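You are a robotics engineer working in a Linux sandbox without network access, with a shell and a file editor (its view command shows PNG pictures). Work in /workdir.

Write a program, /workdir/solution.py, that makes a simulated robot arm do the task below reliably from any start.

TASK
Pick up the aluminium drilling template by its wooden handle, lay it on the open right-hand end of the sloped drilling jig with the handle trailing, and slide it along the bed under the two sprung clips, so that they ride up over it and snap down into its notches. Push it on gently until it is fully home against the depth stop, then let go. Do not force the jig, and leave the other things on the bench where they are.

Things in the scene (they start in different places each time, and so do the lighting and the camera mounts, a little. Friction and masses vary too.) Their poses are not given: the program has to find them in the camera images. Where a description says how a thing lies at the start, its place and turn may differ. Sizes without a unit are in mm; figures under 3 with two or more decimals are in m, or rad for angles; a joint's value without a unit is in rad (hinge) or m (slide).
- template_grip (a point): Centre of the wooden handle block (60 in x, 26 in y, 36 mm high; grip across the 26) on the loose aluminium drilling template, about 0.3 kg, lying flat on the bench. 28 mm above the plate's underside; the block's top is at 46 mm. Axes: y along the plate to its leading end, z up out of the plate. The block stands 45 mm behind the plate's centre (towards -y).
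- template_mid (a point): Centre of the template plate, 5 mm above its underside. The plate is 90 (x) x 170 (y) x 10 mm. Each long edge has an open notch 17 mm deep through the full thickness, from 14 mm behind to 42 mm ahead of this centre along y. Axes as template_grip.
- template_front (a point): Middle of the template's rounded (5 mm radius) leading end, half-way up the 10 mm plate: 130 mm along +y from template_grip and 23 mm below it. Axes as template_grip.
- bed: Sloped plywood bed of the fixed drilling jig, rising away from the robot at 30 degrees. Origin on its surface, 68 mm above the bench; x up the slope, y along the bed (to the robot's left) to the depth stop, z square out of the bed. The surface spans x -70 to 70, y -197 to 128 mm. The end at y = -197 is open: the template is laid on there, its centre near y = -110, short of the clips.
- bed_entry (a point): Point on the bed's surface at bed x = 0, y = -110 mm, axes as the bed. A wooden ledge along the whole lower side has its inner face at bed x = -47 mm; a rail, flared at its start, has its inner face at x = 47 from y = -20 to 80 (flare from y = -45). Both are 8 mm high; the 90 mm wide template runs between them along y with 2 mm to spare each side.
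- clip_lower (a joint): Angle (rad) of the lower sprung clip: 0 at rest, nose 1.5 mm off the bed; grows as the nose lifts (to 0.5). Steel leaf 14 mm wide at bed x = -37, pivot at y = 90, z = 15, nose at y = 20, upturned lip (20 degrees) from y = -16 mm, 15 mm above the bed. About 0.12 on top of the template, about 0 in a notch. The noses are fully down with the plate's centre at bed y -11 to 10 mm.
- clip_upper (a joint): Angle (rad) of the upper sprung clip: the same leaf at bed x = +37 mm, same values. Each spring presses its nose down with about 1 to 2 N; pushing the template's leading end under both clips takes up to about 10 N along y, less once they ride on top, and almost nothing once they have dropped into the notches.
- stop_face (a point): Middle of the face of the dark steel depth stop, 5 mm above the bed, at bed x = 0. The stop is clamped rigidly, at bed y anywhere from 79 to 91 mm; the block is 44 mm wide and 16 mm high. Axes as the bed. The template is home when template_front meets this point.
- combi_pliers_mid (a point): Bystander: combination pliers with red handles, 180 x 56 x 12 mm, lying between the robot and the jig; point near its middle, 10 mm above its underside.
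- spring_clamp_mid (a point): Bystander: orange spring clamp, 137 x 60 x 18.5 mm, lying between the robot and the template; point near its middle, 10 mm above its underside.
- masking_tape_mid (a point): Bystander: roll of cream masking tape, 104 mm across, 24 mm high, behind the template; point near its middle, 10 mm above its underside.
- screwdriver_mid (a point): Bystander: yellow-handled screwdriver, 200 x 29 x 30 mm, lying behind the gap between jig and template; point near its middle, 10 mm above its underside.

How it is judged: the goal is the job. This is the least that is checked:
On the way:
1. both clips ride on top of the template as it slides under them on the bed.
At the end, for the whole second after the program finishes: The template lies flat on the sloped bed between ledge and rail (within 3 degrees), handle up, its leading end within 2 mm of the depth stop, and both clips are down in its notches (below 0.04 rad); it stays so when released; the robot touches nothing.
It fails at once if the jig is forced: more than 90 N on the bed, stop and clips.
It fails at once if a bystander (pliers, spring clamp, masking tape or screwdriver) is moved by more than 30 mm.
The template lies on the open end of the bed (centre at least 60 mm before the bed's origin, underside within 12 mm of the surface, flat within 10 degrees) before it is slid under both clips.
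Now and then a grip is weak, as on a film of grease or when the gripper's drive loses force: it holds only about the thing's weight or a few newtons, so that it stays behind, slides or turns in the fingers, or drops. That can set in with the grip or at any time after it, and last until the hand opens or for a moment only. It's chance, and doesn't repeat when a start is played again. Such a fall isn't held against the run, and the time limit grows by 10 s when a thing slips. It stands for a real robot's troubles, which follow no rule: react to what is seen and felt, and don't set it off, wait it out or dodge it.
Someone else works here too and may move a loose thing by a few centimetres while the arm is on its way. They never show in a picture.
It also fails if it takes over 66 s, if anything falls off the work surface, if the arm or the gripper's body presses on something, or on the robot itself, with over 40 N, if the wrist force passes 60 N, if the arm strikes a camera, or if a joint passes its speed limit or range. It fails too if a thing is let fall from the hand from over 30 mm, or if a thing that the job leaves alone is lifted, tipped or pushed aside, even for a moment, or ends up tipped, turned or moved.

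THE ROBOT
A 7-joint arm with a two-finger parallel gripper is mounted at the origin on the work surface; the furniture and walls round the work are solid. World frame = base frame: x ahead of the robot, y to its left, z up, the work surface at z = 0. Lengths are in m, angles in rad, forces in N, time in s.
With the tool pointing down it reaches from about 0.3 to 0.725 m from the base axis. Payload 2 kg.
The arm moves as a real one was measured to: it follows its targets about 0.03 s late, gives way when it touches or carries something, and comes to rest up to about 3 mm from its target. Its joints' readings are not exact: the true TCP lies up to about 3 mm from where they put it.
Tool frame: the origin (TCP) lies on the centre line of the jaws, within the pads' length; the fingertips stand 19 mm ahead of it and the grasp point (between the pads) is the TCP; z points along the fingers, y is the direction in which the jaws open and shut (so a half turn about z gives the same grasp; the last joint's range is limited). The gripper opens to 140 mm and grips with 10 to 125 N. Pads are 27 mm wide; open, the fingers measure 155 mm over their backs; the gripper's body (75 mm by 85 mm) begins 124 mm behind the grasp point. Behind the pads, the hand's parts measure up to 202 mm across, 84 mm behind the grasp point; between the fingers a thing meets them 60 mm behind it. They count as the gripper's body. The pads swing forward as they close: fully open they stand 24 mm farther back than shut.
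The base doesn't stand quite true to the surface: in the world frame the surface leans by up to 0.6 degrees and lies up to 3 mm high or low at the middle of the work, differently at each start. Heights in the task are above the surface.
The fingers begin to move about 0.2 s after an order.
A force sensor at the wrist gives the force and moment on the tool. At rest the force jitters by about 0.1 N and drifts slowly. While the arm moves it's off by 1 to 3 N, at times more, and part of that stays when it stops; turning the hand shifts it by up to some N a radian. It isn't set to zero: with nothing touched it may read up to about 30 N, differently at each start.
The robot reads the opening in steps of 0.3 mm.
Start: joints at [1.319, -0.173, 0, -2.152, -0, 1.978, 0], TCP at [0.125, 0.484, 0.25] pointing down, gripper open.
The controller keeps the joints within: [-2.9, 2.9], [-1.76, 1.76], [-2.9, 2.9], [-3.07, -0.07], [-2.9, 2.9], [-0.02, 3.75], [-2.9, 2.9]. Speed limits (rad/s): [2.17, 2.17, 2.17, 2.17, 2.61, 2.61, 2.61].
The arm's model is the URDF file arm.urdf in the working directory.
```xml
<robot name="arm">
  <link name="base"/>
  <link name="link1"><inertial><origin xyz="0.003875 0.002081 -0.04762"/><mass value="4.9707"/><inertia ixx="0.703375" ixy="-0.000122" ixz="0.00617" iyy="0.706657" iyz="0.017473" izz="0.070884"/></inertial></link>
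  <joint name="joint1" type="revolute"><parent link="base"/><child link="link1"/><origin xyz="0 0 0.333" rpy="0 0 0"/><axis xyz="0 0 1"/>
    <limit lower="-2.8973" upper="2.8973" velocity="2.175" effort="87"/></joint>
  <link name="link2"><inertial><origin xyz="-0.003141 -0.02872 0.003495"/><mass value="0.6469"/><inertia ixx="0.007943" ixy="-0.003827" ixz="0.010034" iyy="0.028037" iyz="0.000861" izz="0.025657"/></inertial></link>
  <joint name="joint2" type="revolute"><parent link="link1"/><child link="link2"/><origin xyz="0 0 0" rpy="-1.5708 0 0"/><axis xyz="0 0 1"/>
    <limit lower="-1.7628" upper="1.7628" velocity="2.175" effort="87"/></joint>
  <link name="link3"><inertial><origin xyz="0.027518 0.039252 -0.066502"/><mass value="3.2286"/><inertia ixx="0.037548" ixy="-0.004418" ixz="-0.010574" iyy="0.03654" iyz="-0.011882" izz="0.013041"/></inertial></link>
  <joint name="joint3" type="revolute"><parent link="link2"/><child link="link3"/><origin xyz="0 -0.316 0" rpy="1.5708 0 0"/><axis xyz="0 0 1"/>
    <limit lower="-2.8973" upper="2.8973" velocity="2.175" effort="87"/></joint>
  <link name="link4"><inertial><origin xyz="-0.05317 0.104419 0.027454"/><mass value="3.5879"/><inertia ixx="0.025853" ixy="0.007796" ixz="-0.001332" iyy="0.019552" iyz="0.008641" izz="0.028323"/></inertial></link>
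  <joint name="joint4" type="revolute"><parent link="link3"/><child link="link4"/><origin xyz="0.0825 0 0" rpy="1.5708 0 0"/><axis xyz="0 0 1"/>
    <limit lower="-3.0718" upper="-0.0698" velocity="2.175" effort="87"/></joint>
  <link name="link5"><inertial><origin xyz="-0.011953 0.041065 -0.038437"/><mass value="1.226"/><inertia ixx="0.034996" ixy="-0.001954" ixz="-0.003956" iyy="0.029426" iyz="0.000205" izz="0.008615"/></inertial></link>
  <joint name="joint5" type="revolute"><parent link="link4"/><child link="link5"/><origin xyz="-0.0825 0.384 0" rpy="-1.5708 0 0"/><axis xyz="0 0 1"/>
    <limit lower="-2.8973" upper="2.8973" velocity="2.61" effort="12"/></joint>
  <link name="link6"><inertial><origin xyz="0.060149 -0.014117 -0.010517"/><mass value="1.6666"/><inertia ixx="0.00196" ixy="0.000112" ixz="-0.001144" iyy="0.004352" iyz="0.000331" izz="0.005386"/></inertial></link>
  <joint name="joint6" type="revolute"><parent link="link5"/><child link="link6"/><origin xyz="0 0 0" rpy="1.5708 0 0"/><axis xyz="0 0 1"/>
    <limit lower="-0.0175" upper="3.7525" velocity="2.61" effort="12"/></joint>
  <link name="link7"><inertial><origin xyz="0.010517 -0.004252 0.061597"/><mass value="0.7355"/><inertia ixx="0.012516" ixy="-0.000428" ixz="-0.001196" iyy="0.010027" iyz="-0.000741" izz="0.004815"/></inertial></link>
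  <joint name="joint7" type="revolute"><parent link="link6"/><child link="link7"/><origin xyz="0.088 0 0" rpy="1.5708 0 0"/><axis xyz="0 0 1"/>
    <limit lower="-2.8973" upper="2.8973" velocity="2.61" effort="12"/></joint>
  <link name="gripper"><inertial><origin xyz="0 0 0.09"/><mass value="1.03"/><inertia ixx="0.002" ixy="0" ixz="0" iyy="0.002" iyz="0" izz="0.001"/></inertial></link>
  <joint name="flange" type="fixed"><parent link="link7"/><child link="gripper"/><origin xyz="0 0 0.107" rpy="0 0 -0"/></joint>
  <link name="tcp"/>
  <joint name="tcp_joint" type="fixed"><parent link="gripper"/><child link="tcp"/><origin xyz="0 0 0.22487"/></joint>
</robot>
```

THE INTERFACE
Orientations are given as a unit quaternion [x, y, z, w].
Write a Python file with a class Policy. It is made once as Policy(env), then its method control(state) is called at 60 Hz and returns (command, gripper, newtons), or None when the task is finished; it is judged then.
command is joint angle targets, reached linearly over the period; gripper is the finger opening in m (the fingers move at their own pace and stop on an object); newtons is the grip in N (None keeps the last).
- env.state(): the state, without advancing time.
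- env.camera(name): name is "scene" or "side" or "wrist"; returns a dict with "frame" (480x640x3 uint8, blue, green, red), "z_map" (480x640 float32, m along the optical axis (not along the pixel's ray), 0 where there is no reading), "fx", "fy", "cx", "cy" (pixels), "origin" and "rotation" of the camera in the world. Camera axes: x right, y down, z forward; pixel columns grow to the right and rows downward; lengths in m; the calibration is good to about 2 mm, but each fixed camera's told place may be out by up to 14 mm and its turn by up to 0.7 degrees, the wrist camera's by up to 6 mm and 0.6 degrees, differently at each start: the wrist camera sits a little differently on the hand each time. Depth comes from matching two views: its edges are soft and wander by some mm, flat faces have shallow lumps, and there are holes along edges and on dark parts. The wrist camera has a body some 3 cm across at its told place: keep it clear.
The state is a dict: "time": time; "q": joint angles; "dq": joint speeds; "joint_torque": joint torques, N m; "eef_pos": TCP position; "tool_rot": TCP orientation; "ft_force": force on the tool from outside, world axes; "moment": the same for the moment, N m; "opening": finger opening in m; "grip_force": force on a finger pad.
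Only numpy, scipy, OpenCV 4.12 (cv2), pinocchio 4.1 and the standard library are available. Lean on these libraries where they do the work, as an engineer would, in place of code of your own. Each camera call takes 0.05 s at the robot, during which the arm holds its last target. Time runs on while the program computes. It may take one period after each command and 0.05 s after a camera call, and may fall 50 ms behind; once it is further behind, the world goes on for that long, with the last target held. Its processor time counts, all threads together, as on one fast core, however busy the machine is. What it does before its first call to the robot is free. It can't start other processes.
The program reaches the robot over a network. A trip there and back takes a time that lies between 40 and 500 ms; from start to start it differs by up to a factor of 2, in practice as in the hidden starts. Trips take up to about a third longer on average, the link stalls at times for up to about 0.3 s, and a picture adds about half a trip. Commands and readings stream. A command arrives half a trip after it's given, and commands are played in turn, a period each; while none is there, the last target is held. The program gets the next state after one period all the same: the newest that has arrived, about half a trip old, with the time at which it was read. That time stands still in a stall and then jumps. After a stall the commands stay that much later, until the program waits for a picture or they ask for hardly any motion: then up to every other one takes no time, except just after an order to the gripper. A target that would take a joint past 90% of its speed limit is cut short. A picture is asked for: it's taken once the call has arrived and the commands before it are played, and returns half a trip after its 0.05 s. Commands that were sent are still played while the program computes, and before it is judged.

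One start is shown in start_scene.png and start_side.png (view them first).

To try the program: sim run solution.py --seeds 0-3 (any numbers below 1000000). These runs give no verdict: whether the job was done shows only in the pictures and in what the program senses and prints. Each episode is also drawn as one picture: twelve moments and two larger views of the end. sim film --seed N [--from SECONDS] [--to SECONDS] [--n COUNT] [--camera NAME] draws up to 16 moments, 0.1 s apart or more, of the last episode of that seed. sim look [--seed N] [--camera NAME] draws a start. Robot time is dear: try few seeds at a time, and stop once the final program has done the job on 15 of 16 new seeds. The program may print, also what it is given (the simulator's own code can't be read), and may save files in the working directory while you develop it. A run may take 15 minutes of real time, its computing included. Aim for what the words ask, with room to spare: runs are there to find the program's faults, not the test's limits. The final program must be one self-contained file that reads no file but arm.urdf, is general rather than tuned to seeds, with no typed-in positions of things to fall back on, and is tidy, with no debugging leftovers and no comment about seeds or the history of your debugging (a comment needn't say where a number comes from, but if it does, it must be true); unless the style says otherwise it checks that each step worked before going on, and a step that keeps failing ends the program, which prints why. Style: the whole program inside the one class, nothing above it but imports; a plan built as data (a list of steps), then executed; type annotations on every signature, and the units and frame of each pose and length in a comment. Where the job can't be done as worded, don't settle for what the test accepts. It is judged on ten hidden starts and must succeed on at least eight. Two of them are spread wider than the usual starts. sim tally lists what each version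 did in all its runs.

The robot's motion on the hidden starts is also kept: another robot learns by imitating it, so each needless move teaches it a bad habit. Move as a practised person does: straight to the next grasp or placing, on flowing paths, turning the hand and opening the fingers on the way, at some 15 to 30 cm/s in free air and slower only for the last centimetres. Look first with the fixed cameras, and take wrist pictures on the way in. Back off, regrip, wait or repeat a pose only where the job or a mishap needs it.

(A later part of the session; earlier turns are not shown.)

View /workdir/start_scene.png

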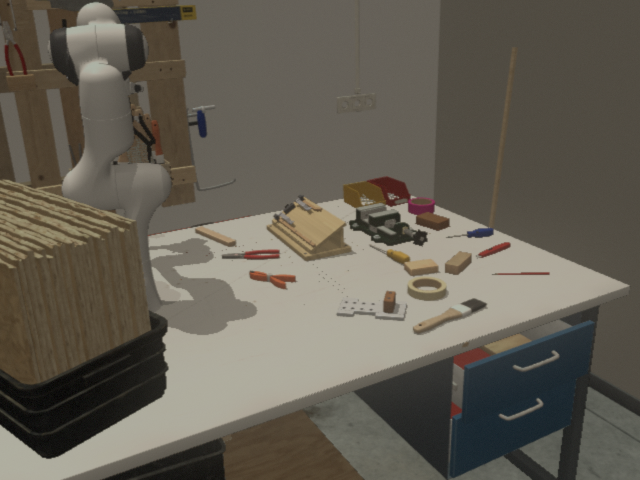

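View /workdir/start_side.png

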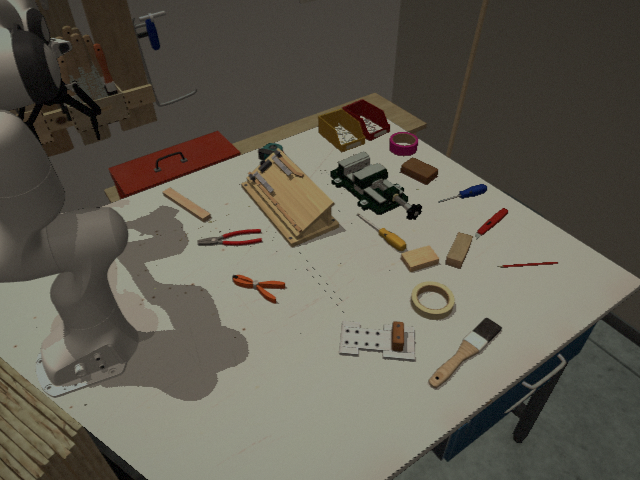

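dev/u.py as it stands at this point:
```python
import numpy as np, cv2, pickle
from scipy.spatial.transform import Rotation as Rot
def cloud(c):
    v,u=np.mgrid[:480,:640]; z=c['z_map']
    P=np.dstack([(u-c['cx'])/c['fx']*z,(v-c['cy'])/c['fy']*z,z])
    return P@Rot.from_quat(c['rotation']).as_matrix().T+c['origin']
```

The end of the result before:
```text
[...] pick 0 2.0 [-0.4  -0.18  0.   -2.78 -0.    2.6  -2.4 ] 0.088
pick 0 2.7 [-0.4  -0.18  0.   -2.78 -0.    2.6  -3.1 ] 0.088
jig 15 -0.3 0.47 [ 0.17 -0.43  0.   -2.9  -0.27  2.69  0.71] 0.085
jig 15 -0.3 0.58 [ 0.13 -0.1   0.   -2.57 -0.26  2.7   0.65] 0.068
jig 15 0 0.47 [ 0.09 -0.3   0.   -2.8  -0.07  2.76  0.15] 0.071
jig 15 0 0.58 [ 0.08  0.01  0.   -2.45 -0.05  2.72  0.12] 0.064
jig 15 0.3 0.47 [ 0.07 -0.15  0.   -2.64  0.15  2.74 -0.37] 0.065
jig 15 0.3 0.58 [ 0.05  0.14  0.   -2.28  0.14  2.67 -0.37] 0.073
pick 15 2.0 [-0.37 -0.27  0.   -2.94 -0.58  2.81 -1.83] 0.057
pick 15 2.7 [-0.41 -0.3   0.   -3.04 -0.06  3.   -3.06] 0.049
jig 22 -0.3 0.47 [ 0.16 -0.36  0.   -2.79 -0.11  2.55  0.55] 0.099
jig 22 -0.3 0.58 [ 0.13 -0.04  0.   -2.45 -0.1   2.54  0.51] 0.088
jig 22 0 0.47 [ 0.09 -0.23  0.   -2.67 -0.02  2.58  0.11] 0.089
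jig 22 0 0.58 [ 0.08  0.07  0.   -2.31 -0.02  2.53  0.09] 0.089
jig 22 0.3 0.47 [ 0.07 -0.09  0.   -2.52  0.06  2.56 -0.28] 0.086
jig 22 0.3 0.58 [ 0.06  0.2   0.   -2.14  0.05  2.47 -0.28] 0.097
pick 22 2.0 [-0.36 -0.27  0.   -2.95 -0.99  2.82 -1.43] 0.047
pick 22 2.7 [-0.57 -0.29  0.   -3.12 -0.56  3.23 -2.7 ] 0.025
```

```bash
cd /workdir; cat > dev/core.py <<'E'
import cv2, numpy as np, pinocchio as pin, pickle, time
from scipy.interpolate import BPoly
from scipy.optimize import least_squares
from scipy.spatial.transform import Rotation
class Policy:
    DT=1/60
    TEMPLATE=np.array([[-45,45,-85,-14,-30,10],[-28,28,-85,85,-30,10],[-45,45,42,85,-30,10],[-30,30,-58,-32,-30,46],[-900,900,-900,900,-99,0]])/1000
    def __init__(s,env):
        cv2.setNumThreads(1)
        s.env=env;s.model=pin.buildModelFromUrdf('arm.urdf');s.data=s.model.createData();s.tcp=s.model.getFrameId('tcp');s.run=s.main();s.q=None;s.jaw=.14;s.log=[];s.pics=[]
    def control(s,st):
        s.st=st
        if s.q is None:s.q=st['q'].copy()
        try: next(s.run)
        except StopIteration:
            pickle.dump((s.pics,s.log),open('data/r_%.4f.pkl'%s.pics[0][1]['origin'][2],'wb'));return None
        s.log.append((st,s.q.copy()))
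        return s.q,s.jaw,60.
    def pose(s,p=(0,0,0),r=(0,0,0)): return pin.SE3(pin.exp3(np.array(r,float)),np.array(p,float))
    def fk(s,q):
        pin.framesForwardKinematics(s.model,s.data,q);return s.data.oMf[s.tcp].copy()
    def ik(s,T,q,margin=.03):
        lo,hi=s.model.lowerPositionLimit+margin,s.model.upperPositionLimit-margin;q=np.clip(q,lo,hi)
        for _ in range(40):
            N=s.fk(q);e=np.r_[T.translation-N.translation,pin.log3(T.rotation@N.rotation.T)]
            if e@e<1e-10:return q
            J=pin.computeFrameJacobian(s.model,s.data,q,s.tcp,pin.LOCAL_WORLD_ALIGNED).copy()
            for _ in range(2):
                dq=J.T@np.linalg.solve(J@J.T+1e-5*np.eye(6),e);b=((q<=lo)&(dq<0))|((q>=hi)&(dq>0))
                if not b.any():break
                J[:,b]=0
            q=np.clip(q+dq*min(1,.4/abs(dq).max()),lo,hi)
        return None
    def cloud(s,c):
        v,u=np.mgrid[:480,:640];z=np.where(c['z_map']>0,c['z_map'],np.nan)
        return np.dstack([(u-c['cx'])/c['fx']*z,(v-c['cy'])/c['fy']*z,z])@Rotation.from_quat(c['rotation']).as_matrix().T+c['origin']
    def level(s,P):
        Q=P[::5,::5].reshape(-1,3);Q=Q[(abs(Q[:,2])<.05)&(np.hypot(Q[:,0],Q[:,1])<.85)&(Q[:,0]>.1)];A=np.c_[Q[:,:2],np.ones(len(Q))];k=np.ones(len(Q),bool)
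        for t in(.02,.01,.006,.004,.004):
            w=np.linalg.lstsq(A[k],Q[k,2])[0];k=abs(A@w-Q[:,2])<t
        P=P.copy();P[...,2]-=P[...,:2]@w[:2]+w[2];return P
    def sdf(s,P,B):
        d=np.maximum(B[:,::2,None]-P.T,P.T-B[:,1::2,None]);return (np.sqrt((np.maximum(d,0)**2).sum(1))+np.minimum(d.max(1),0)).min(0)
    def local(s,T,P):return (P-T.translation)@T.rotation
    def find_t(s,P):
        n,L,S,_=cv2.connectedComponentsWithStats(((P[...,2]>.032)&(P[...,2]<.1)&(np.hypot(P[...,0],P[...,1])<.85)).astype('u1'));best=[]
        A=P[P[...,2]<.06]
        for i in np.flatnonzero(S[1:,4]>25)+1:
            Q=P[L==i];c=Q[Q[:,2]>np.median(Q[:,2])-.003].mean(0)
            if np.ptp(Q[:,:2],axis=0).max()>.1 or c[2]>.056:continue
            N=A[np.hypot(*(A[:,:2]-c[:2]).T)<.15];N=N[::len(N)//2500+1]
            cost=lambda T:np.minimum(abs(s.sdf(s.local(T,N),s.TEMPLATE)),.008).mean()-np.minimum(abs(N[:,2]),.008).mean()
            T=min((s.pose([*c[:2],0],[0,0,a])*s.pose([0,.045,0]) for a in np.arange(0,6.28,.2)),key=cost)
            mv=lambda x:T*s.pose([x[0],x[1],0],[0,0,x[2]*10])
            T=mv(least_squares(lambda x:s.sdf(s.local(mv(x),N),s.TEMPLATE),np.zeros(3),loss='cauchy',f_scale=.003,max_nfev=15,x_scale=.003).x)
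            best.append((cost(T),T))
        best.sort(key=lambda b:b[0]);print([(round(b[0]*1e3,2),b[1].translation.round(3)) for b in best]);return best[0][1]
    def find_b(s,P):
        n,L,S,_=cv2.connectedComponentsWithStats(((P[...,2]>.04)&(P[...,2]<.11)&(abs(np.hypot(P[...,0],P[...,1])-.57)<.32)).astype('u1'));best=[]
        for i in np.flatnonzero(S[1:,4]>400)+1:
            Q=P[L==i]
            for a in np.arange(-1,1,.02):
                T=s.pose([0,0,.068],[0,0,a])*s.pose(r=[0,-np.pi/6,0]);l=s.local(T,Q);z=np.median(l[:,2]);k=abs(l[:,2]-z)<.003
                best.append((k.sum(),T,z,l[k]))
        n,T,z,l=max(best,key=lambda b:b[0])
        return T*s.pose([-z/np.tan(np.pi/6),np.percentile(l[:,1],1)+.195,z])
    def move(s,T,via=(),q=None,v=.25):
        q0=s.q;A=s.fk(q0);q=s.ik(T,q0) if q is None else q
        u=np.linspace(0,1,60);path=BPoly(np.array([A.translation,*via,T.translation])[:,None],[0,1])
        yaw=np.unwrap([np.arctan2(*s.fk(q0+(q-q0)*k).rotation[1::-1,1]) for k in np.linspace(0,1,8)]);turn=yaw[-1]-yaw[0]
        rest=pin.log3(s.pose(r=[0,0,-turn]).rotation@T.rotation@A.rotation.T)
        t=np.r_[0,np.cumsum(np.maximum(np.linalg.norm(np.diff(path(u),axis=0),axis=1)/v,abs(q-q0).max()/59/1.4))]
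        w=np.convolve(np.ones(int(t[-1]*60)+1),np.hanning(26));
        for k in np.interp(np.cumsum(w)/w.sum()*t[-1],t,u):
            s.q=s.ik(pin.SE3(s.pose(r=[0,0,turn*k]).rotation@pin.exp3(rest*k)@A.rotation,path(k)),q0+(q-q0)*k);yield
    def pic(s,n):
        c=s.env.camera(n);s.pics.append((n,c,s.env.state()));return s.cloud(c)
    def wait(s,t):
        for _ in range(int(t*60)):yield
    def main(s):
        P=s.level(s.pic('side'));T=s.find_t(P);B=s.find_b(P);print(B)
        G=s.pose([0,-.045,.039],[0,.26,0])*s.pose(r=[np.pi,0,0]);up=np.array([0,0,1.])
        def key(X):
            az=np.arctan2(X.translation[1],X.translation[0]);yaw=np.arctan2(X.rotation[1,0],X.rotation[0,0])
            return s.ik(X,np.array([az,0,0,-2.4,0,2.4,(az-yaw+np.pi)%(2*np.pi)-np.pi]),.1)
        X=s.pose(up*.08)*T*G;s.jaw=.08
        yield from s.move(X,[np.array([.5,.25,.27]),X.translation+up*.1],key(X),.3)
        P=s.level(s.pic('wrist'));T=s.find_t(P)
        yield from s.wait(.4);s.pic('wrist')
        yield from s.move(T*G,v=.12);s.jaw=0
        yield from s.wait(1.5);s.pic('wrist')
        X=B*s.pose([0,-.2,.05])*G
        yield from s.move(X,[s.fk(s.q).translation+up*.16,X.translation+up*.03],key(X));s.pic('wrist')
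        yield from s.move(B*s.pose([0,-.15,.04])*G);s.pic('wrist');s.pic('side')
        yield from s.move(B*s.pose([0,-.12,.035])*G);s.pic('wrist')
        yield from s.wait(.5);s.pic('wrist')
        yield from s.move(B*s.pose([0.09,-.03,.1])*G);s.pic('wrist')
E
cat > dev/t1.py <<'E'
from u import *
from core import *
p=Policy(None)
for i in range(8):
    d=pickle.load(open(f'data/s{i}.pkl','rb'))
    for n in('side','scene'):
        t=time.process_time();P=p.level(p.cloud(d[n]));T=p.find_t(P);B=p.find_b(P);print(i,n,pin.rpy.matrixToRpy(T.rotation)[2].round(3),B.translation.round(3),pin.rpy.matrixToRpy(B.rotation)[2].round(3),time.process_time()-t)
E
OMP_NUM_THREADS=1 python3 dev/t1.py
```

```text
[(np.float64(-1.12), array([ 0.555, -0.208,  0.   ])), (np.float64(-0.39), array([0.846, 0.076, 0.   ])), (np.float64(0.1), array([ 0.806, -0.123,  0.   ]))]
0 side 1.026 [0.55  0.277 0.068] -0.18 0.27154384400000003
[(np.float64(-0.78), array([ 0.564, -0.226,  0.   ]))]
0 scene 1.075 [0.56  0.264 0.068] -0.18 0.12453001799999996
[(np.float64(-1.12), array([ 0.469, -0.196,  0.   ])), (np.float64(-0.4), array([0.727, 0.471, 0.   ]))]
1 side 2.97 [0.5   0.335 0.068] 0.2 0.17794866799999998
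[(np.float64(-0.91), array([ 0.471, -0.19 ,  0.   ]))]
1 scene 3.011 [0.499 0.343 0.068] 0.18 0.10644936099999991
[(np.float64(-1.23), array([ 0.513, -0.164,  0.   ]))]
2 side 1.446 [0.573 0.188 0.068] -0.12 0.0977005070000001
[(np.float64(-0.54), array([ 0.498, -0.162,  0.   ]))]
2 scene 1.44 [0.557 0.19  0.068] -0.08 0.11109269300000002
[(np.float64(-1.24), array([ 0.407, -0.35 ,  0.   ])), (np.float64(-0.4), array([0.702, 0.385, 0.   ]))]
3 side 1.997 [0.58  0.136 0.068] 0.06 0.1769612679999999
[(np.float64(-1.23), array([ 0.401, -0.341,  0.   ]))]
3 scene 2.035 [0.562 0.149 0.068] 0.12 0.10115153899999996
[(np.float64(-1.07), array([ 0.406, -0.309,  0.   ])), (np.float64(-0.54), array([0.715, 0.48 , 0.   ]))]
4 side -0.461 [0.531 0.186 0.068] -0.16 0.17434358699999986
[(np.float64(-0.75), array([ 0.403, -0.304,  0.   ])), (np.float64(-0.28), array([0.837, 0.07 , 0.   ])), (np.float64(-0.05), array([ 0.841, -0.025,  0.   ]))]
4 scene -0.44 [0.522 0.193 0.068] -0.16 0.2254395560000002
[(np.float64(-1.26), array([ 0.53 , -0.369,  0.   ])), (np.float64(-0.43), array([0.846, 0.075, 0.   ])), (np.float64(-0.36), array([0.66, 0.41, 0.  ])), (np.float64(0.07), array([ 0.861, -0.028,  0.   ]))]
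5 side 2.037 [0.516 0.177 0.068] -0.06 0.32706137600000007
[(np.float64(-0.59), array([ 0.529, -0.37 ,  0.   ])), (np.float64(-0.32), array([0.84 , 0.063, 0.   ]))]
5 scene 2.054 [0.515 0.176 0.068] -0.06 0.19341707400000008
[(np.float64(-1.21), array([ 0.474, -0.272,  0.   ])), (np.float64(-0.3), array([0.745, 0.482, 0.   ]))]
6 side 1.406 [0.6   0.075 0.068] -0.04 0.162223832
[(np.float64(-1.04), array([ 0.462, -0.27 ,  0.   ]))]
6 scene 1.389 [0.583 0.076 0.068] 0.0 0.10996353200000009
[(np.float64(-1.25), array([ 0.492, -0.352,  0.   ])), (np.float64(0.22), array([ 0.894, -0.028,  0.   ]))]
7 side -2.712 [0.579 0.231 0.068] -0.08 0.17206359599999965
[(np.float64(-1.26), array([ 0.492, -0.365,  0.   ]))]
7 scene -2.712 [0.585 0.214 0.068] -0.1 0.10400523999999978
```

```bash
cd /workdir; sim run dev/core.py --seeds 0,4,6 ; ls data pics
cat > dev/v3.py <<'E'
from u import *
import glob
for j,f in enumerate(sorted(glob.glob('data/r_*'))):
    pics,log=pickle.load(open(f,'rb'));W=[c['frame'] for n,c,s in pics[2:]]
    W+=[W[0]*0]*(9-len(W));cv2.imwrite(f'pics/r{j}.png',np.vstack([np.hstack(W[k:k+3]) for k in(0,3,6)]))
E
python3 dev/v3.py
```

View /workdir/pics/r0.png

```text
seed 0: ran (14.97 s, 0.32 s of it while the program computed)
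  peaks (forces smoothed over 0.04 s; joint_speed as a share of its limit): {'wrist_N': 6.56, 'joint_speed': 0.8}
  printed:
    [(np.float64(-1.08), array([ 0.555, -0.207,  0.   ])), (np.float64(-0.42), array([0.846, 0.071, 0.   ]))]
      R =
     0.852034   0.17903 -0.491922
    -0.155044  0.983844 0.0895148
          0.5         0  0.866025
      p =  0.54943 0.276661    0.068
    
    [(np.float64(-1.56), array([ 0.559, -0.211,  0.   ]))]
seed 4: ran (14.65 s, 0.25 s of it while the program computed)
  peaks (forces smoothed over 0.04 s; joint_speed as a share of its limit): {'wrist_N': 8.11, 'joint_speed': 0.44}
  printed:
    [(np.float64(-1.0), array([ 0.408, -0.309,  0.   ])), (np.float64(-0.53), array([0.71 , 0.478, 0.   ]))]
      R =
     0.854964  0.159318 -0.493614
    -0.137974  0.987227 0.0796591
          0.5         0  0.866025
      p = 0.530379 0.186793    0.068
    
    [(np.float64(-1.64), array([ 0.409, -0.305,  0.   ]))]
seed 6: ran (14.02 s, 0.27 s of it while the program computed)
  peaks (forces smoothed over 0.04 s; joint_speed as a share of its limit): {'wrist_N': 6.22, 'joint_speed': 0.67}
  printed:
    [(np.float64(-1.14), array([ 0.474, -0.272,  0.   ])), (np.float64(-0.29), array([0.744, 0.485, 0.   ]))]
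      R =
      0.865333  0.0399893    -0.4996
    -0.0346318     0.9992  0.0199947
           0.5          0   0.866025
      p =  0.599858 0.0738832     0.068
    
    [(np.float64(-1.61), array([ 0.457, -0.28 ,  0.   ]))]
seed 0 drawn, picture: /workdir/pics/film_11_0.png
seed 4 drawn, picture: /workdir/pics/film_11_4.png
seed 6 drawn, picture: /workdir/pics/film_11_6.png
3 run
data:
r_0.9700.pkl
r_1.0044.pkl
r_1.0072.pkl
s0.pkl
s1.pkl
s2.pkl
s3.pkl
s4.pkl
s5.pkl
s6.pkl
s7.pkl

pics:
a.png
b.png
c.png
film_11_0.png
film_11_4.png
film_11_6.png
```

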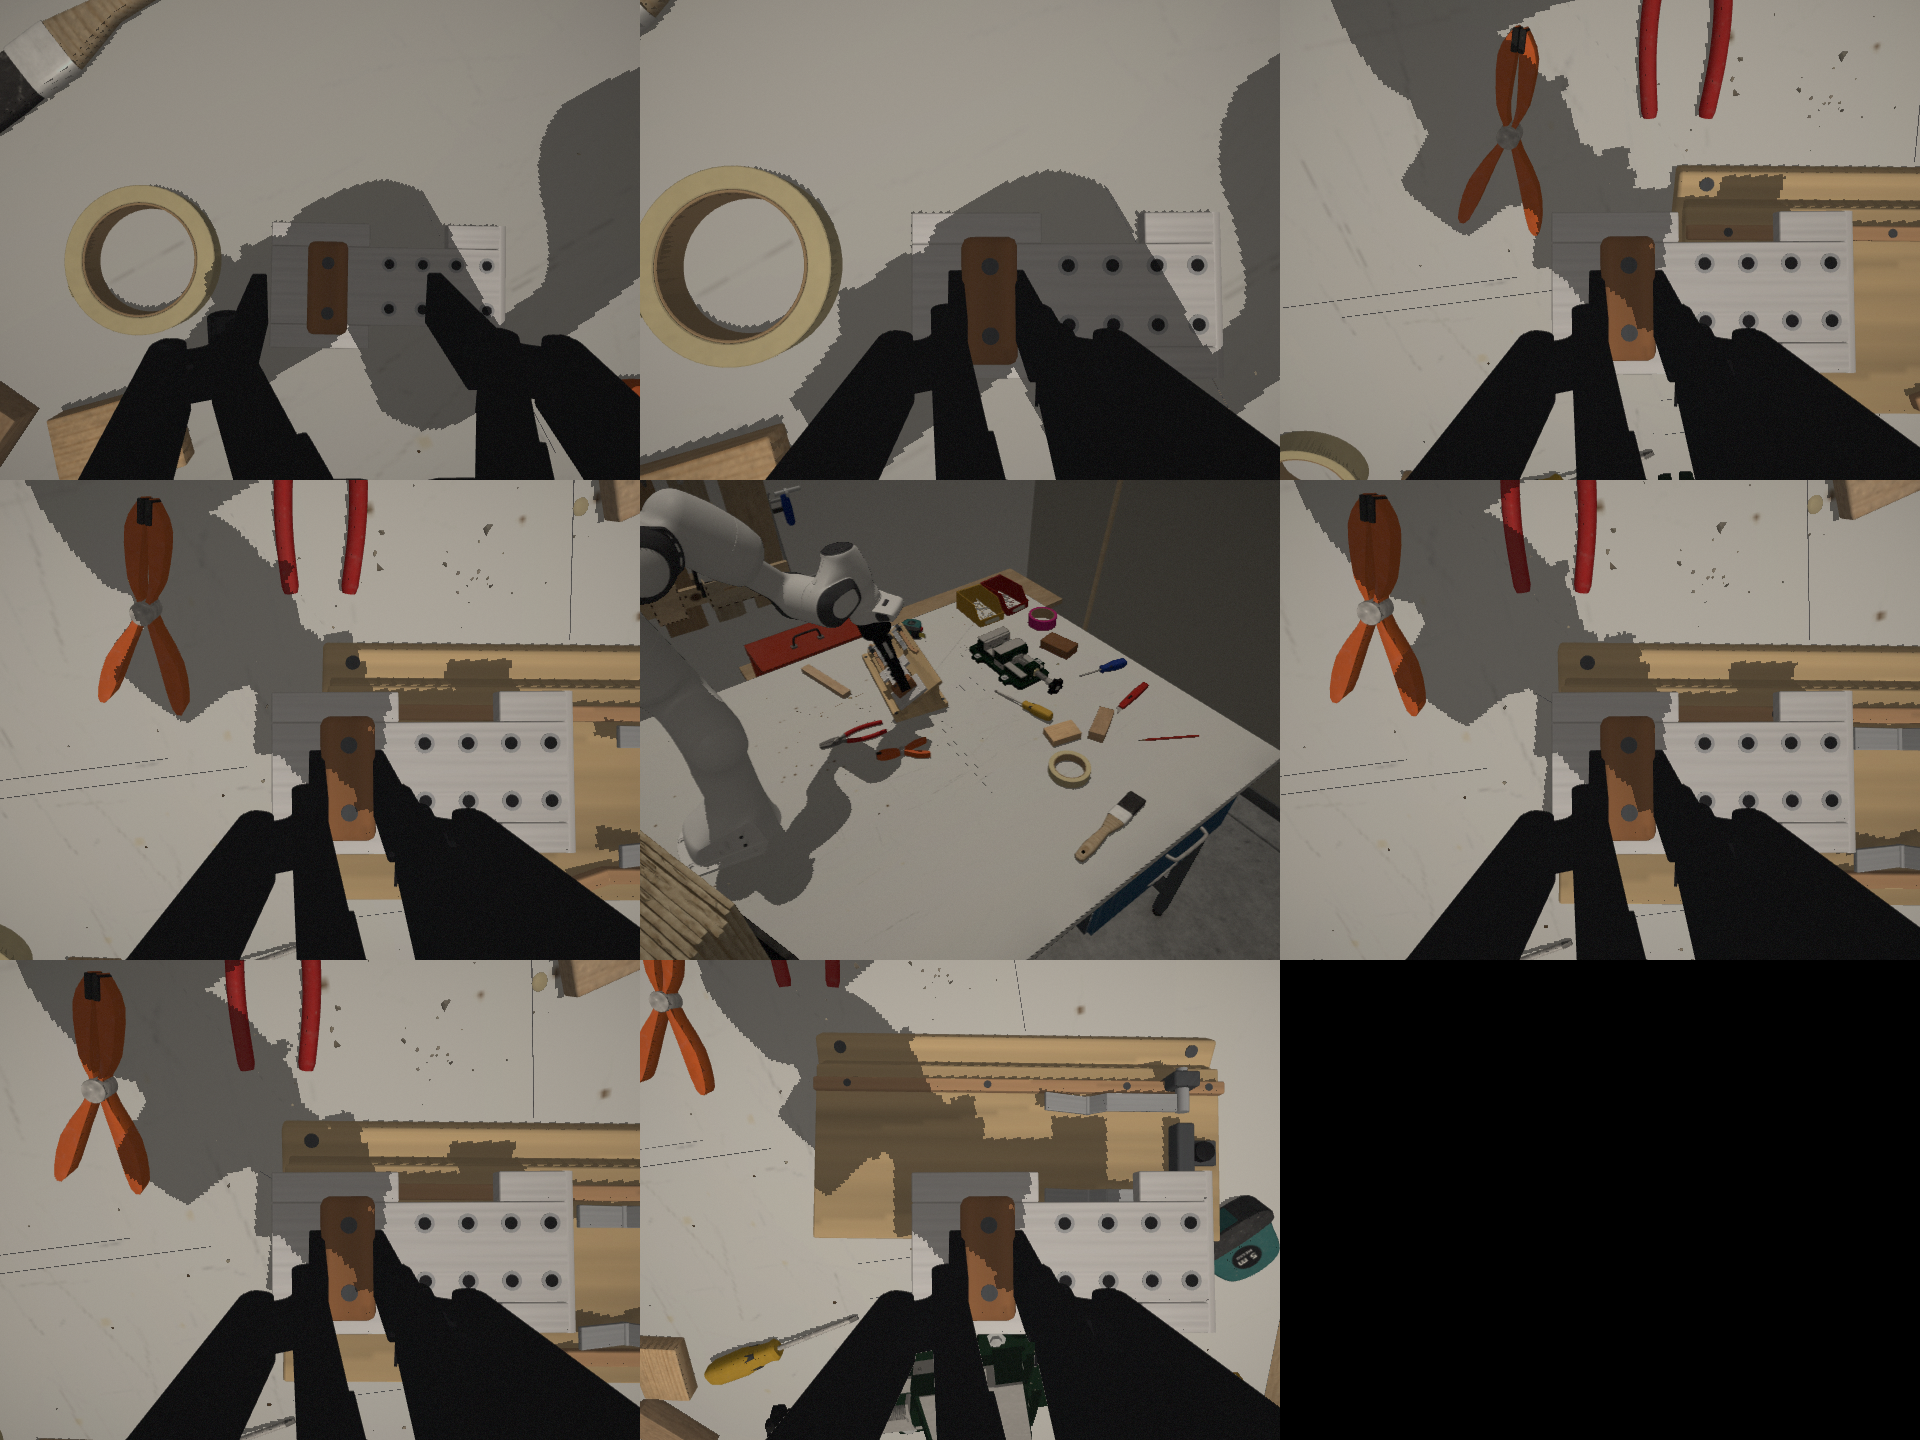

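```bash
cd /workdir; python3 -c "import matplotlib; print('mpl')"; cat > dev/v4.py <<'E'
from u import *
from core import *
import glob
np.set_printoptions(precision=2,suppress=True,linewidth=200)
p=Policy(None);rows=[]
for j,f in enumerate(sorted(glob.glob('data/r_*'))):
    pics,log=pickle.load(open(f,'rb'));B=p.find_b(p.level(p.cloud(pics[0][1])))
    L=p.local(B,p.cloud(pics[-1][1])).reshape(-1,3);Q=L[(abs(L[:,0])<.025)&(L[:,1]>-.17)&(L[:,1]<-.04)&(abs(L[:,2])<.02)];w=np.linalg.lstsq(np.c_[Q[:,:2],np.ones(len(Q))],Q[:,2])[0];print(w*1e3)
    row=[]
    for k,col in((-1,1),(-1,0),(4,0)):
        L=p.local(B,p.cloud(pics[k][1]));h=L[...,2]-L[...,:2]@w[:2]-w[2]
        C=pics[k][1]['frame'] if col else cv2.applyColorMap(np.nan_to_num(((h+.008)%.04)/.04*255).astype('u1'),cv2.COLORMAP_TURBO)
        im=np.zeros((340,640,3),'u1');m=np.isfinite(h)&(h<.08);r=((L[m][:,0]+.12)*1500).astype(int);c=((L[m][:,1]+.28)*1500).astype(int);ok=(r>=0)&(r<339)&(c>=0)&(c<639)
        for a,b in((1,1),(0,1),(1,0),(0,0)):im[r[ok]+a,c[ok]+b]=C[m][ok]
        row.append(im)
    rows.append(np.hstack(row))
    for k in(1,2):
        P=p.cloud(pics[k][1]);Pl=p.level(P);T=p.find_t(Pl);print(T.translation*1e3,np.degrees(pin.rpy.matrixToRpy(T.rotation)),(P-Pl)[280,330]*1e3)
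    for n,c,st in pics[1:5]:
        R=Rot.from_quat(st['tool_rot']);print(R.inv().apply(c['origin']-st['eef_pos'])*1e3,(R.inv()*Rot.from_quat(c['rotation'])).as_rotvec(degrees=True))
    if j==0:
      for st,q in log[::10]:print(round(st['time'],2),st['eef_pos']*1e3,(st['eef_pos']-p.fk(q).translation)*1e3,np.degrees(pin.log3(Rot.from_quat(st['tool_rot']).as_matrix()@p.fk(q).rotation.T)),st['ft_force'],st['moment'],round(st['opening'],4),round(st['grip_force'],1))
cv2.imwrite('pics/a.png',np.vstack(rows))
E
python3 dev/v4.py
```

View /workdir/pics/a.png

```text
[ -5.07 -12.29  -1.6 ]
[(np.float64(-1.56), array([ 0.56, -0.21,  0.  ]))]
[ 559.03 -211.11    0.  ] [ 0.   -0.   59.85] [0.   0.   2.28]
[(np.float64(-1.53), array([ 0.56, -0.21,  0.  ])), (np.float64(-1.17), array([ 0.56, -0.21,  0.  ]))]
[ 558.96 -210.66    0.  ] [ 0.   -0.   59.46] [0.   0.   2.23]
[ -72.19   13.86 -199.52] [-10.04  10.11 -89.7 ]
[ -74.7    12.82 -205.18] [-10.03   9.97 -89.54]
[ -74.7    12.82 -205.18] [-10.03   9.97 -89.54]
[ -76.12   12.96 -204.1 ] [ -9.95   9.88 -89.45]
0.0 [124.48 483.38 249.41] [ 0. -0.  0.] [-0. -0. -0.] [ 2.75  5.26 -8.81] [ 0.13 -0.17 -0.06] 0.1399 0.0
0.56 [124.46 483.27 249.28] [-5.06  3.04 -0.41] [ 0.05 -0.01  0.06] [ 2.59  5.48 -8.74] [ 0.15 -0.17 -0.05] 0.1399 0.0
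0.72 [127.93 481.5  248.59] [-32.02  21.45  -2.59] [ 0.36 -0.1   0.25] [ 0.14  6.44 -9.17] [ 0.32  0.11 -0.04] 0.1375 0.0
0.88 [160.87 461.25 249.71] [-39.05  30.75  -3.  ] [ 0.43 -0.2   0.23] [ 1.17  5.94 -9.68] [ 0.28 -0.05 -0.06] 0.0968 0.0
1.06 [206.72 426.93 252.68] [-31.51  28.34  -0.95] [ 0.57 -0.07  0.14] [ 3.23  5.46 -8.58] [ 0.13 -0.25 -0.05] 0.08 0.0
1.22 [240.49 397.94 252.69] [-34.21  33.32  -1.23] [ 0.53 -0.18  0.24] [ 2.82  6.14 -9.51] [ 0.26 -0.12 -0.05] 0.08 0.0
1.38 [278.35 362.92 253.08] [-30.97  34.18  -0.46] [ 0.58 -0.16  0.2 ] [ 3.43  6.2  -8.72] [ 0.22 -0.23 -0.06] 0.08 0.0
1.56 [313.77 325.33 252.67] [-28.29  34.17   0.17] [ 0.56 -0.19  0.21] [ 2.06  5.97 -8.7 ] [ 0.29 -0.18 -0.05] 0.08 0.0
1.73 [346.38 287.11 251.64] [-26.55  35.04   0.91] [ 0.61 -0.24  0.21] [ 3.34  6.12 -9.27] [ 0.3  -0.23 -0.06] 0.08 0.0
1.89 [375.68 246.96 250.08] [-26.28  35.36   1.87] [ 0.67 -0.3   0.24] [ 3.38  5.43 -8.6 ] [ 0.31 -0.19 -0.05] 0.08 0.0
2.05 [402.56 208.3  247.19] [-26.62  38.33   2.29] [ 0.61 -0.24  0.28] [ 3.66  5.61 -8.85] [ 0.34 -0.22 -0.06] 0.08 0.0
2.22 [429.67 166.66 244.12] [-24.94  39.36   3.39] [ 0.63 -0.27  0.3 ] [ 2.12  4.97 -8.65] [ 0.36 -0.23 -0.05] 0.08 0.0
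2.38 [454.74 124.01 239.75] [-23.57  40.28   4.15] [ 0.65 -0.3   0.33] [ 2.43  5.07 -9.35] [ 0.4  -0.25 -0.05] 0.08 0.0
2.56 [479.43  78.3  234.23] [-20.87  38.9    4.83] [ 0.64 -0.32  0.33] [ 2.83  5.43 -8.49] [ 0.42 -0.26 -0.05] 0.08 0.0
2.72 [500.09  36.03 228.22] [-20.49  41.56   6.29] [ 0.71 -0.38  0.4 ] [ 3.2   6.4  -9.72] [ 0.43 -0.26 -0.06] 0.08 0.0
2.89 [521.14 -11.33 220.21] [-18.02  39.56   7.32] [ 0.71 -0.41  0.41] [ 2.92  4.61 -8.51] [ 0.48 -0.27 -0.05] 0.08 0.0
3.05 [538.5  -54.25 211.49] [-17.51  42.23   9.7 ] [ 0.79 -0.48  0.53] [ 2.86  4.79 -8.2 ] [ 0.51 -0.31 -0.05] 0.08 0.0
3.22 [555.08 -99.8  200.29] [-15.94  42.09  12.58] [ 0.88 -0.54  0.66] [ 2.71  4.59 -8.38] [ 0.53 -0.33 -0.05] 0.08 0.0
3.38 [ 569.78 -145.04  186.12] [-14.07  41.    17.56] [ 1.05 -0.65  0.87] [ 2.79  5.11 -9.15] [ 0.57 -0.35 -0.05] 0.08 0.0
3.55 [ 582.22 -189.06  166.96] [-10.66  33.37  27.66] [ 1.41 -0.84  1.28] [ 3.32  4.4  -9.  ] [ 0.57 -0.36 -0.05] 0.08 0.0
3.72 [ 590.99 -226.22  137.42] [-3.33  3.01 17.45] [ 0.96 -0.45  0.73] [ 3.08  2.61 -8.56] [ 0.34 -0.47 -0.03] 0.08 0.0
4.22 [ 593.84 -229.64  118.67] [-0.5  -0.4  -0.33] [-0.02  0.01 -0.15] [ 3.02  5.26 -9.46] [ 0.72 -0.41 -0.08] 0.08 0.0
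4.38 [ 594.47 -229.57  118.09] [ 0.13 -0.32 -0.91] [-0.01 -0.07 -0.11] [ 3.09  5.   -9.32] [ 0.68 -0.46 -0.06] 0.08 0.0
4.54 [ 594.46 -229.56  118.09] [ 0.13 -0.32 -0.91] [-0.01 -0.07 -0.11] [ 3.03  5.09 -9.3 ] [ 0.68 -0.45 -0.05] 0.08 0.0
4.93 [ 594.46 -229.56  118.08] [ 0.08 -0.26  0.21] [-0.01 -0.07 -0.1 ] [ 3.07  5.17 -9.31] [ 0.68 -0.45 -0.05] 0.08 0.0
5.09 [ 594.39 -229.54  117.93] [-0.52  0.42 11.86] [-0.01 -0.06  0.05] [ 2.98  5.14 -8.81] [ 0.66 -0.45 -0.06] 0.08 0.0
5.26 [ 594.31 -228.77  107.66] [-1.47  2.27 20.86] [0.15 0.04 0.18] [ 3.05  4.95 -7.76] [ 0.67 -0.42 -0.06] 0.08 0.0
5.42 [ 595.33 -230.47   84.12] [-1.34  1.66 16.83] [0.15 0.08 0.19] [ 2.79  5.08 -9.98] [ 0.67 -0.45 -0.05] 0.08 0.0
5.59 [ 596.33 -231.43   66.21] [-1.18  1.75 17.7 ] [0.15 0.04 0.18] [ 2.5   5.43 -8.51] [ 0.67 -0.44 -0.05] 0.08 0.0
5.76 [ 596.95 -232.45   46.99] [-0.97  1.25  7.55] [0.17 0.05 0.06] [ 3.11  4.77 -9.46] [ 0.68 -0.46 -0.07] 0.08 0.0
5.93 [ 597.75 -233.32   36.13] [-0.19  0.4  -2.87] [ 0.14 -0.03 -0.01] [  3.25   5.12 -10.27] [ 0.7  -0.47 -0.06] 0.08 0.0
6.09 [ 599.12 -233.74   38.19] [ 1.18 -0.02 -0.81] [ 0.08 -0.23 -0.02] [ 3.07  5.14 -8.83] [ 0.64 -0.44 -0.06] 0.08 0.0
6.26 [ 598.9  -233.72   38.17] [ 0.96 -0.   -0.83] [ 0.08 -0.2  -0.02] [ 3.04  5.12 -9.43] [ 0.67 -0.46 -0.05] 0.07 0.0
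6.42 [ 598.93 -233.76   38.18] [ 0.99 -0.04 -0.82] [ 0.08 -0.21 -0.02] [ 8.13  2.98 -8.39] [-0.14 -1.91  0.32] 0.0284 0.9
6.59 [ 598.8  -233.75   38.68] [ 0.86 -0.03 -0.32] [ 0.05 -0.17 -0.01] [ 3.26  5.61 -8.13] [ 0.84 -0.39 -0.05] 0.0237 60.5
6.76 [ 598.8  -233.74   38.68] [ 0.86 -0.02 -0.32] [ 0.05 -0.17 -0.  ] [ 3.31  5.31 -8.52] [ 0.8  -0.43 -0.05] 0.0237 60.4
6.92 [ 598.8  -233.74   38.67] [ 0.86 -0.03 -0.33] [ 0.05 -0.17 -0.  ] [ 3.3   5.4  -8.65] [ 0.79 -0.43 -0.05] 0.0237 60.4
7.1 [ 598.8  -233.74   38.68] [ 0.86 -0.03 -0.32] [ 0.05 -0.17 -0.01] [ 3.3   5.39 -8.6 ] [ 0.78 -0.42 -0.05] 0.0237 60.4
7.26 [ 598.8  -233.75   38.68] [ 0.86 -0.03 -0.32] [ 0.05 -0.17 -0.01] [ 3.2   5.26 -8.54] [ 0.79 -0.44 -0.05] 0.0237 60.4
7.64 [ 598.8  -233.74   38.67] [ 0.86 -0.03 -0.36] [ 0.05 -0.17 -0.  ] [ 3.37  5.35 -8.57] [ 0.78 -0.43 -0.05] 0.0237 60.4
7.82 [ 598.78 -233.75   38.67] [ 0.98 -0.32 -9.13] [-0.44  0.12  1.31] [ 3.44  5.89 -7.98] [ 0.92 -0.32 -0.1 ] 0.0237 60.5
7.98 [ 598.53 -233.77   43.34] [  4.38  -7.78 -38.22] [-2.16  1.14  5.26] [  2.52   5.17 -14.09] [ 0.84 -0.46  0.01] 0.025 24.6
8.14 [ 597.47 -229.37   77.92] [ 14.01 -25.16 -37.13] [-2.55  1.5   6.5 ] [  3.41   3.09 -13.18] [ 0.41 -0.78  0.01] 0.0229 65.4
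8.31 [ 586.09 -206.16  119.38] [ 17.77 -32.76 -19.  ] [-1.97  1.91  6.21] [ 3.83  3.82 -9.99] [ 0.3  -0.57 -0.03] 0.0229 65.4
8.48 [ 568.78 -171.22  138.3 ] [ 17.56 -32.66 -15.03] [-1.44  2.31  5.56] [  3.51   4.33 -12.02] [ 0.22 -0.45 -0.06] 0.0229 65.4
8.65 [ 551.68 -136.29  154.5 ] [ 18.38 -34.24  -7.68] [-1.18  2.35  5.41] [  3.82   2.79 -11.98] [ 0.04 -0.32 -0.05] 0.0229 65.4
8.81 [ 533.86 -100.83  161.82] [ 18.82 -35.97  -4.52] [-0.99  2.74  5.82] [  4.17   4.56 -12.28] [-0.   -0.14 -0.04] 0.0229 65.4
8.97 [515.53 -63.69 165.3 ] [ 18.85 -36.2   -1.12] [-0.77  3.05  6.24] [  3.91   3.41 -10.9 ] [-0.08  0.03 -0.03] 0.0229 65.4
9.14 [496.66 -26.04 165.54] [ 18.21 -35.7    3.52] [-0.46  3.68  7.4 ] [  4.49   3.79 -10.86] [-0.18  0.24 -0.02] 0.0229 65.4
9.31 [478.1   12.36 160.82] [ 14.13 -26.78   9.17] [0.45 4.67 9.41] [  4.04   3.42 -11.59] [-0.05  0.49  0.02] 0.0229 65.4
9.47 [461.08  43.71 149.97] [-0.71  0.13  4.59] [0.76 2.44 4.5 ] [  2.34   6.27 -10.97] [0.5  1.01 0.11] 0.0229 65.4
9.86 [460.6   42.39 143.26] [-1.19 -1.22 -1.81] [-0.02  0.13 -0.05] [  3.63   3.74 -11.52] [0.18 0.98 0.03] 0.0229 65.4
10.03 [459.98  42.61 142.78] [-4.06 -8.82 -0.89] [-0.05  0.23 -0.01] [  3.8    3.56 -11.75] [0.16 0.98 0.02] 0.0229 65.4
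10.2 [460.65  48.6  141.6 ] [-11.44 -30.84   2.95] [-0.07  0.3  -0.01] [  2.82   0.86 -11.46] [-0.33  1.1  -0.13] 0.0229 65.4
10.36 [468.68  80.67 136.31] [ -6.92 -10.99  -0.14] [0.09 0.28 0.18] [  4.22   4.85 -11.79] [0.43 0.9  0.11] 0.0229 65.4
10.97 [474.39  91.15 133.44] [-1.33 -0.95 -2.94] [ 0.    0.32 -0.09] [  3.88   3.71 -11.4 ] [0.16 0.95 0.02] 0.0229 65.4
11.14 [474.38  91.21 133.44] [ -4.34 -12.02  -1.28] [ 0.    0.32 -0.08] [  3.77   3.23 -11.4 ] [0.11 0.95 0.  ] 0.0229 65.4
11.31 [475.35 100.7  132.92] [ -7.78 -18.9    0.63] [-0.03  0.26  0.02] [  3.09   1.15 -10.97] [-0.16  1.05 -0.09] 0.0229 65.4
11.69 [482.5  119.91 129.19] [-0.99 -1.03 -2.9 ] [ 0.    0.35 -0.15] [  3.89   2.99 -11.28] [ 0.06  0.92 -0.01] 0.0229 65.4
11.85 [482.27 120.17 129.08] [-1.22 -0.78 -3.01] [-0.    0.36 -0.11] [  3.86   3.58 -11.53] [0.15 0.95 0.02] 0.0229 65.4
12.02 [482.26 120.17 129.07] [-1.23 -0.78 -3.02] [-0.    0.36 -0.11] [  4.03   3.78 -11.74] [0.18 0.95 0.02] 0.0229 65.4
12.41 [482.26 120.17 129.07] [-1.23 -0.78 -3.02] [-0.    0.36 -0.11] [  3.87   3.75 -11.66] [0.16 0.96 0.03] 0.0229 65.4
12.57 [482.26 120.17 129.07] [-4.03 -4.48 -7.68] [-0.    0.36 -0.11] [  3.99   3.71 -11.53] [0.17 0.96 0.02] 0.0229 65.4
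12.74 [484.89 122.89 132.54] [-15.12 -19.9  -27.07] [0.02 0.11 0.07] [  2.66   2.   -13.48] [-0.05  1.23 -0.04] 0.0229 65.4
12.9 [498.7  140.61 157.32] [-18.67 -25.14 -31.2 ] [-0.06 -0.31  0.13] [  3.39   3.1  -12.51] [ 0.06  1.06 -0.  ] 0.0229 65.4
13.07 [516.72 166.21 188.8 ] [-17.64 -22.   -28.01] [-0.   -0.22  0.14] [  4.37   4.52 -11.07] [0.25 0.95 0.05] 0.0229 65.4
13.23 [533.8  187.87 214.89] [ -9.86 -12.63 -17.41] [ 0.12 -0.14  0.12] [  4.43   4.03 -11.73] [0.2  0.89 0.05] 0.0229 65.4
[-8.25 -7.47 -9.15]
[(np.float64(-1.64), array([ 0.41, -0.3 ,  0.  ]))]
[ 408.6  -304.71    0.  ] [  0.   0. -26.] [nan nan nan]
[(np.float64(-1.61), array([ 0.41, -0.3 ,  0.  ]))]
[ 408.71 -304.84    0.  ] [  0.     0.   -25.63] [ 0.    0.   -1.82]
[ -71.98   12.6  -202.98] [-10.15  10.08 -89.73]
[ -74.69   12.82 -205.17] [-10.03   9.97 -89.54]
[ -74.69   12.82 -205.17] [-10.03   9.97 -89.54]
[ -78.17   11.32 -202.59] [ -9.85   9.8  -89.53]
[-9.29 -6.24  9.17]
[(np.float64(-1.61), array([ 0.46, -0.28,  0.  ]))]
[ 457.44 -280.11    0.  ] [ 0.   -0.   80.11] [0.  0.  5.1]
[(np.float64(-1.62), array([ 0.46, -0.28,  0.  ]))]
[ 458.04 -279.42    0.  ] [ 0.   -0.   81.03] [0.   0.   5.08]
[ -73.11   13.8  -201.08] [-10.1   10.12 -89.67]
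[ -74.7    12.82 -205.17] [-10.03   9.97 -89.54]
[ -74.7    12.82 -205.17] [-10.03   9.97 -89.54]
[ -76.77   11.68 -203.06] [ -9.97   9.92 -89.61]
Traceback (most recent call last):
  File "<string>", line 1, in <module>
    import matplotlib; print('mpl')
    ^^^^^^^^^^^^^^^^^
ModuleNotFoundError: No module named 'matplotlib'
```

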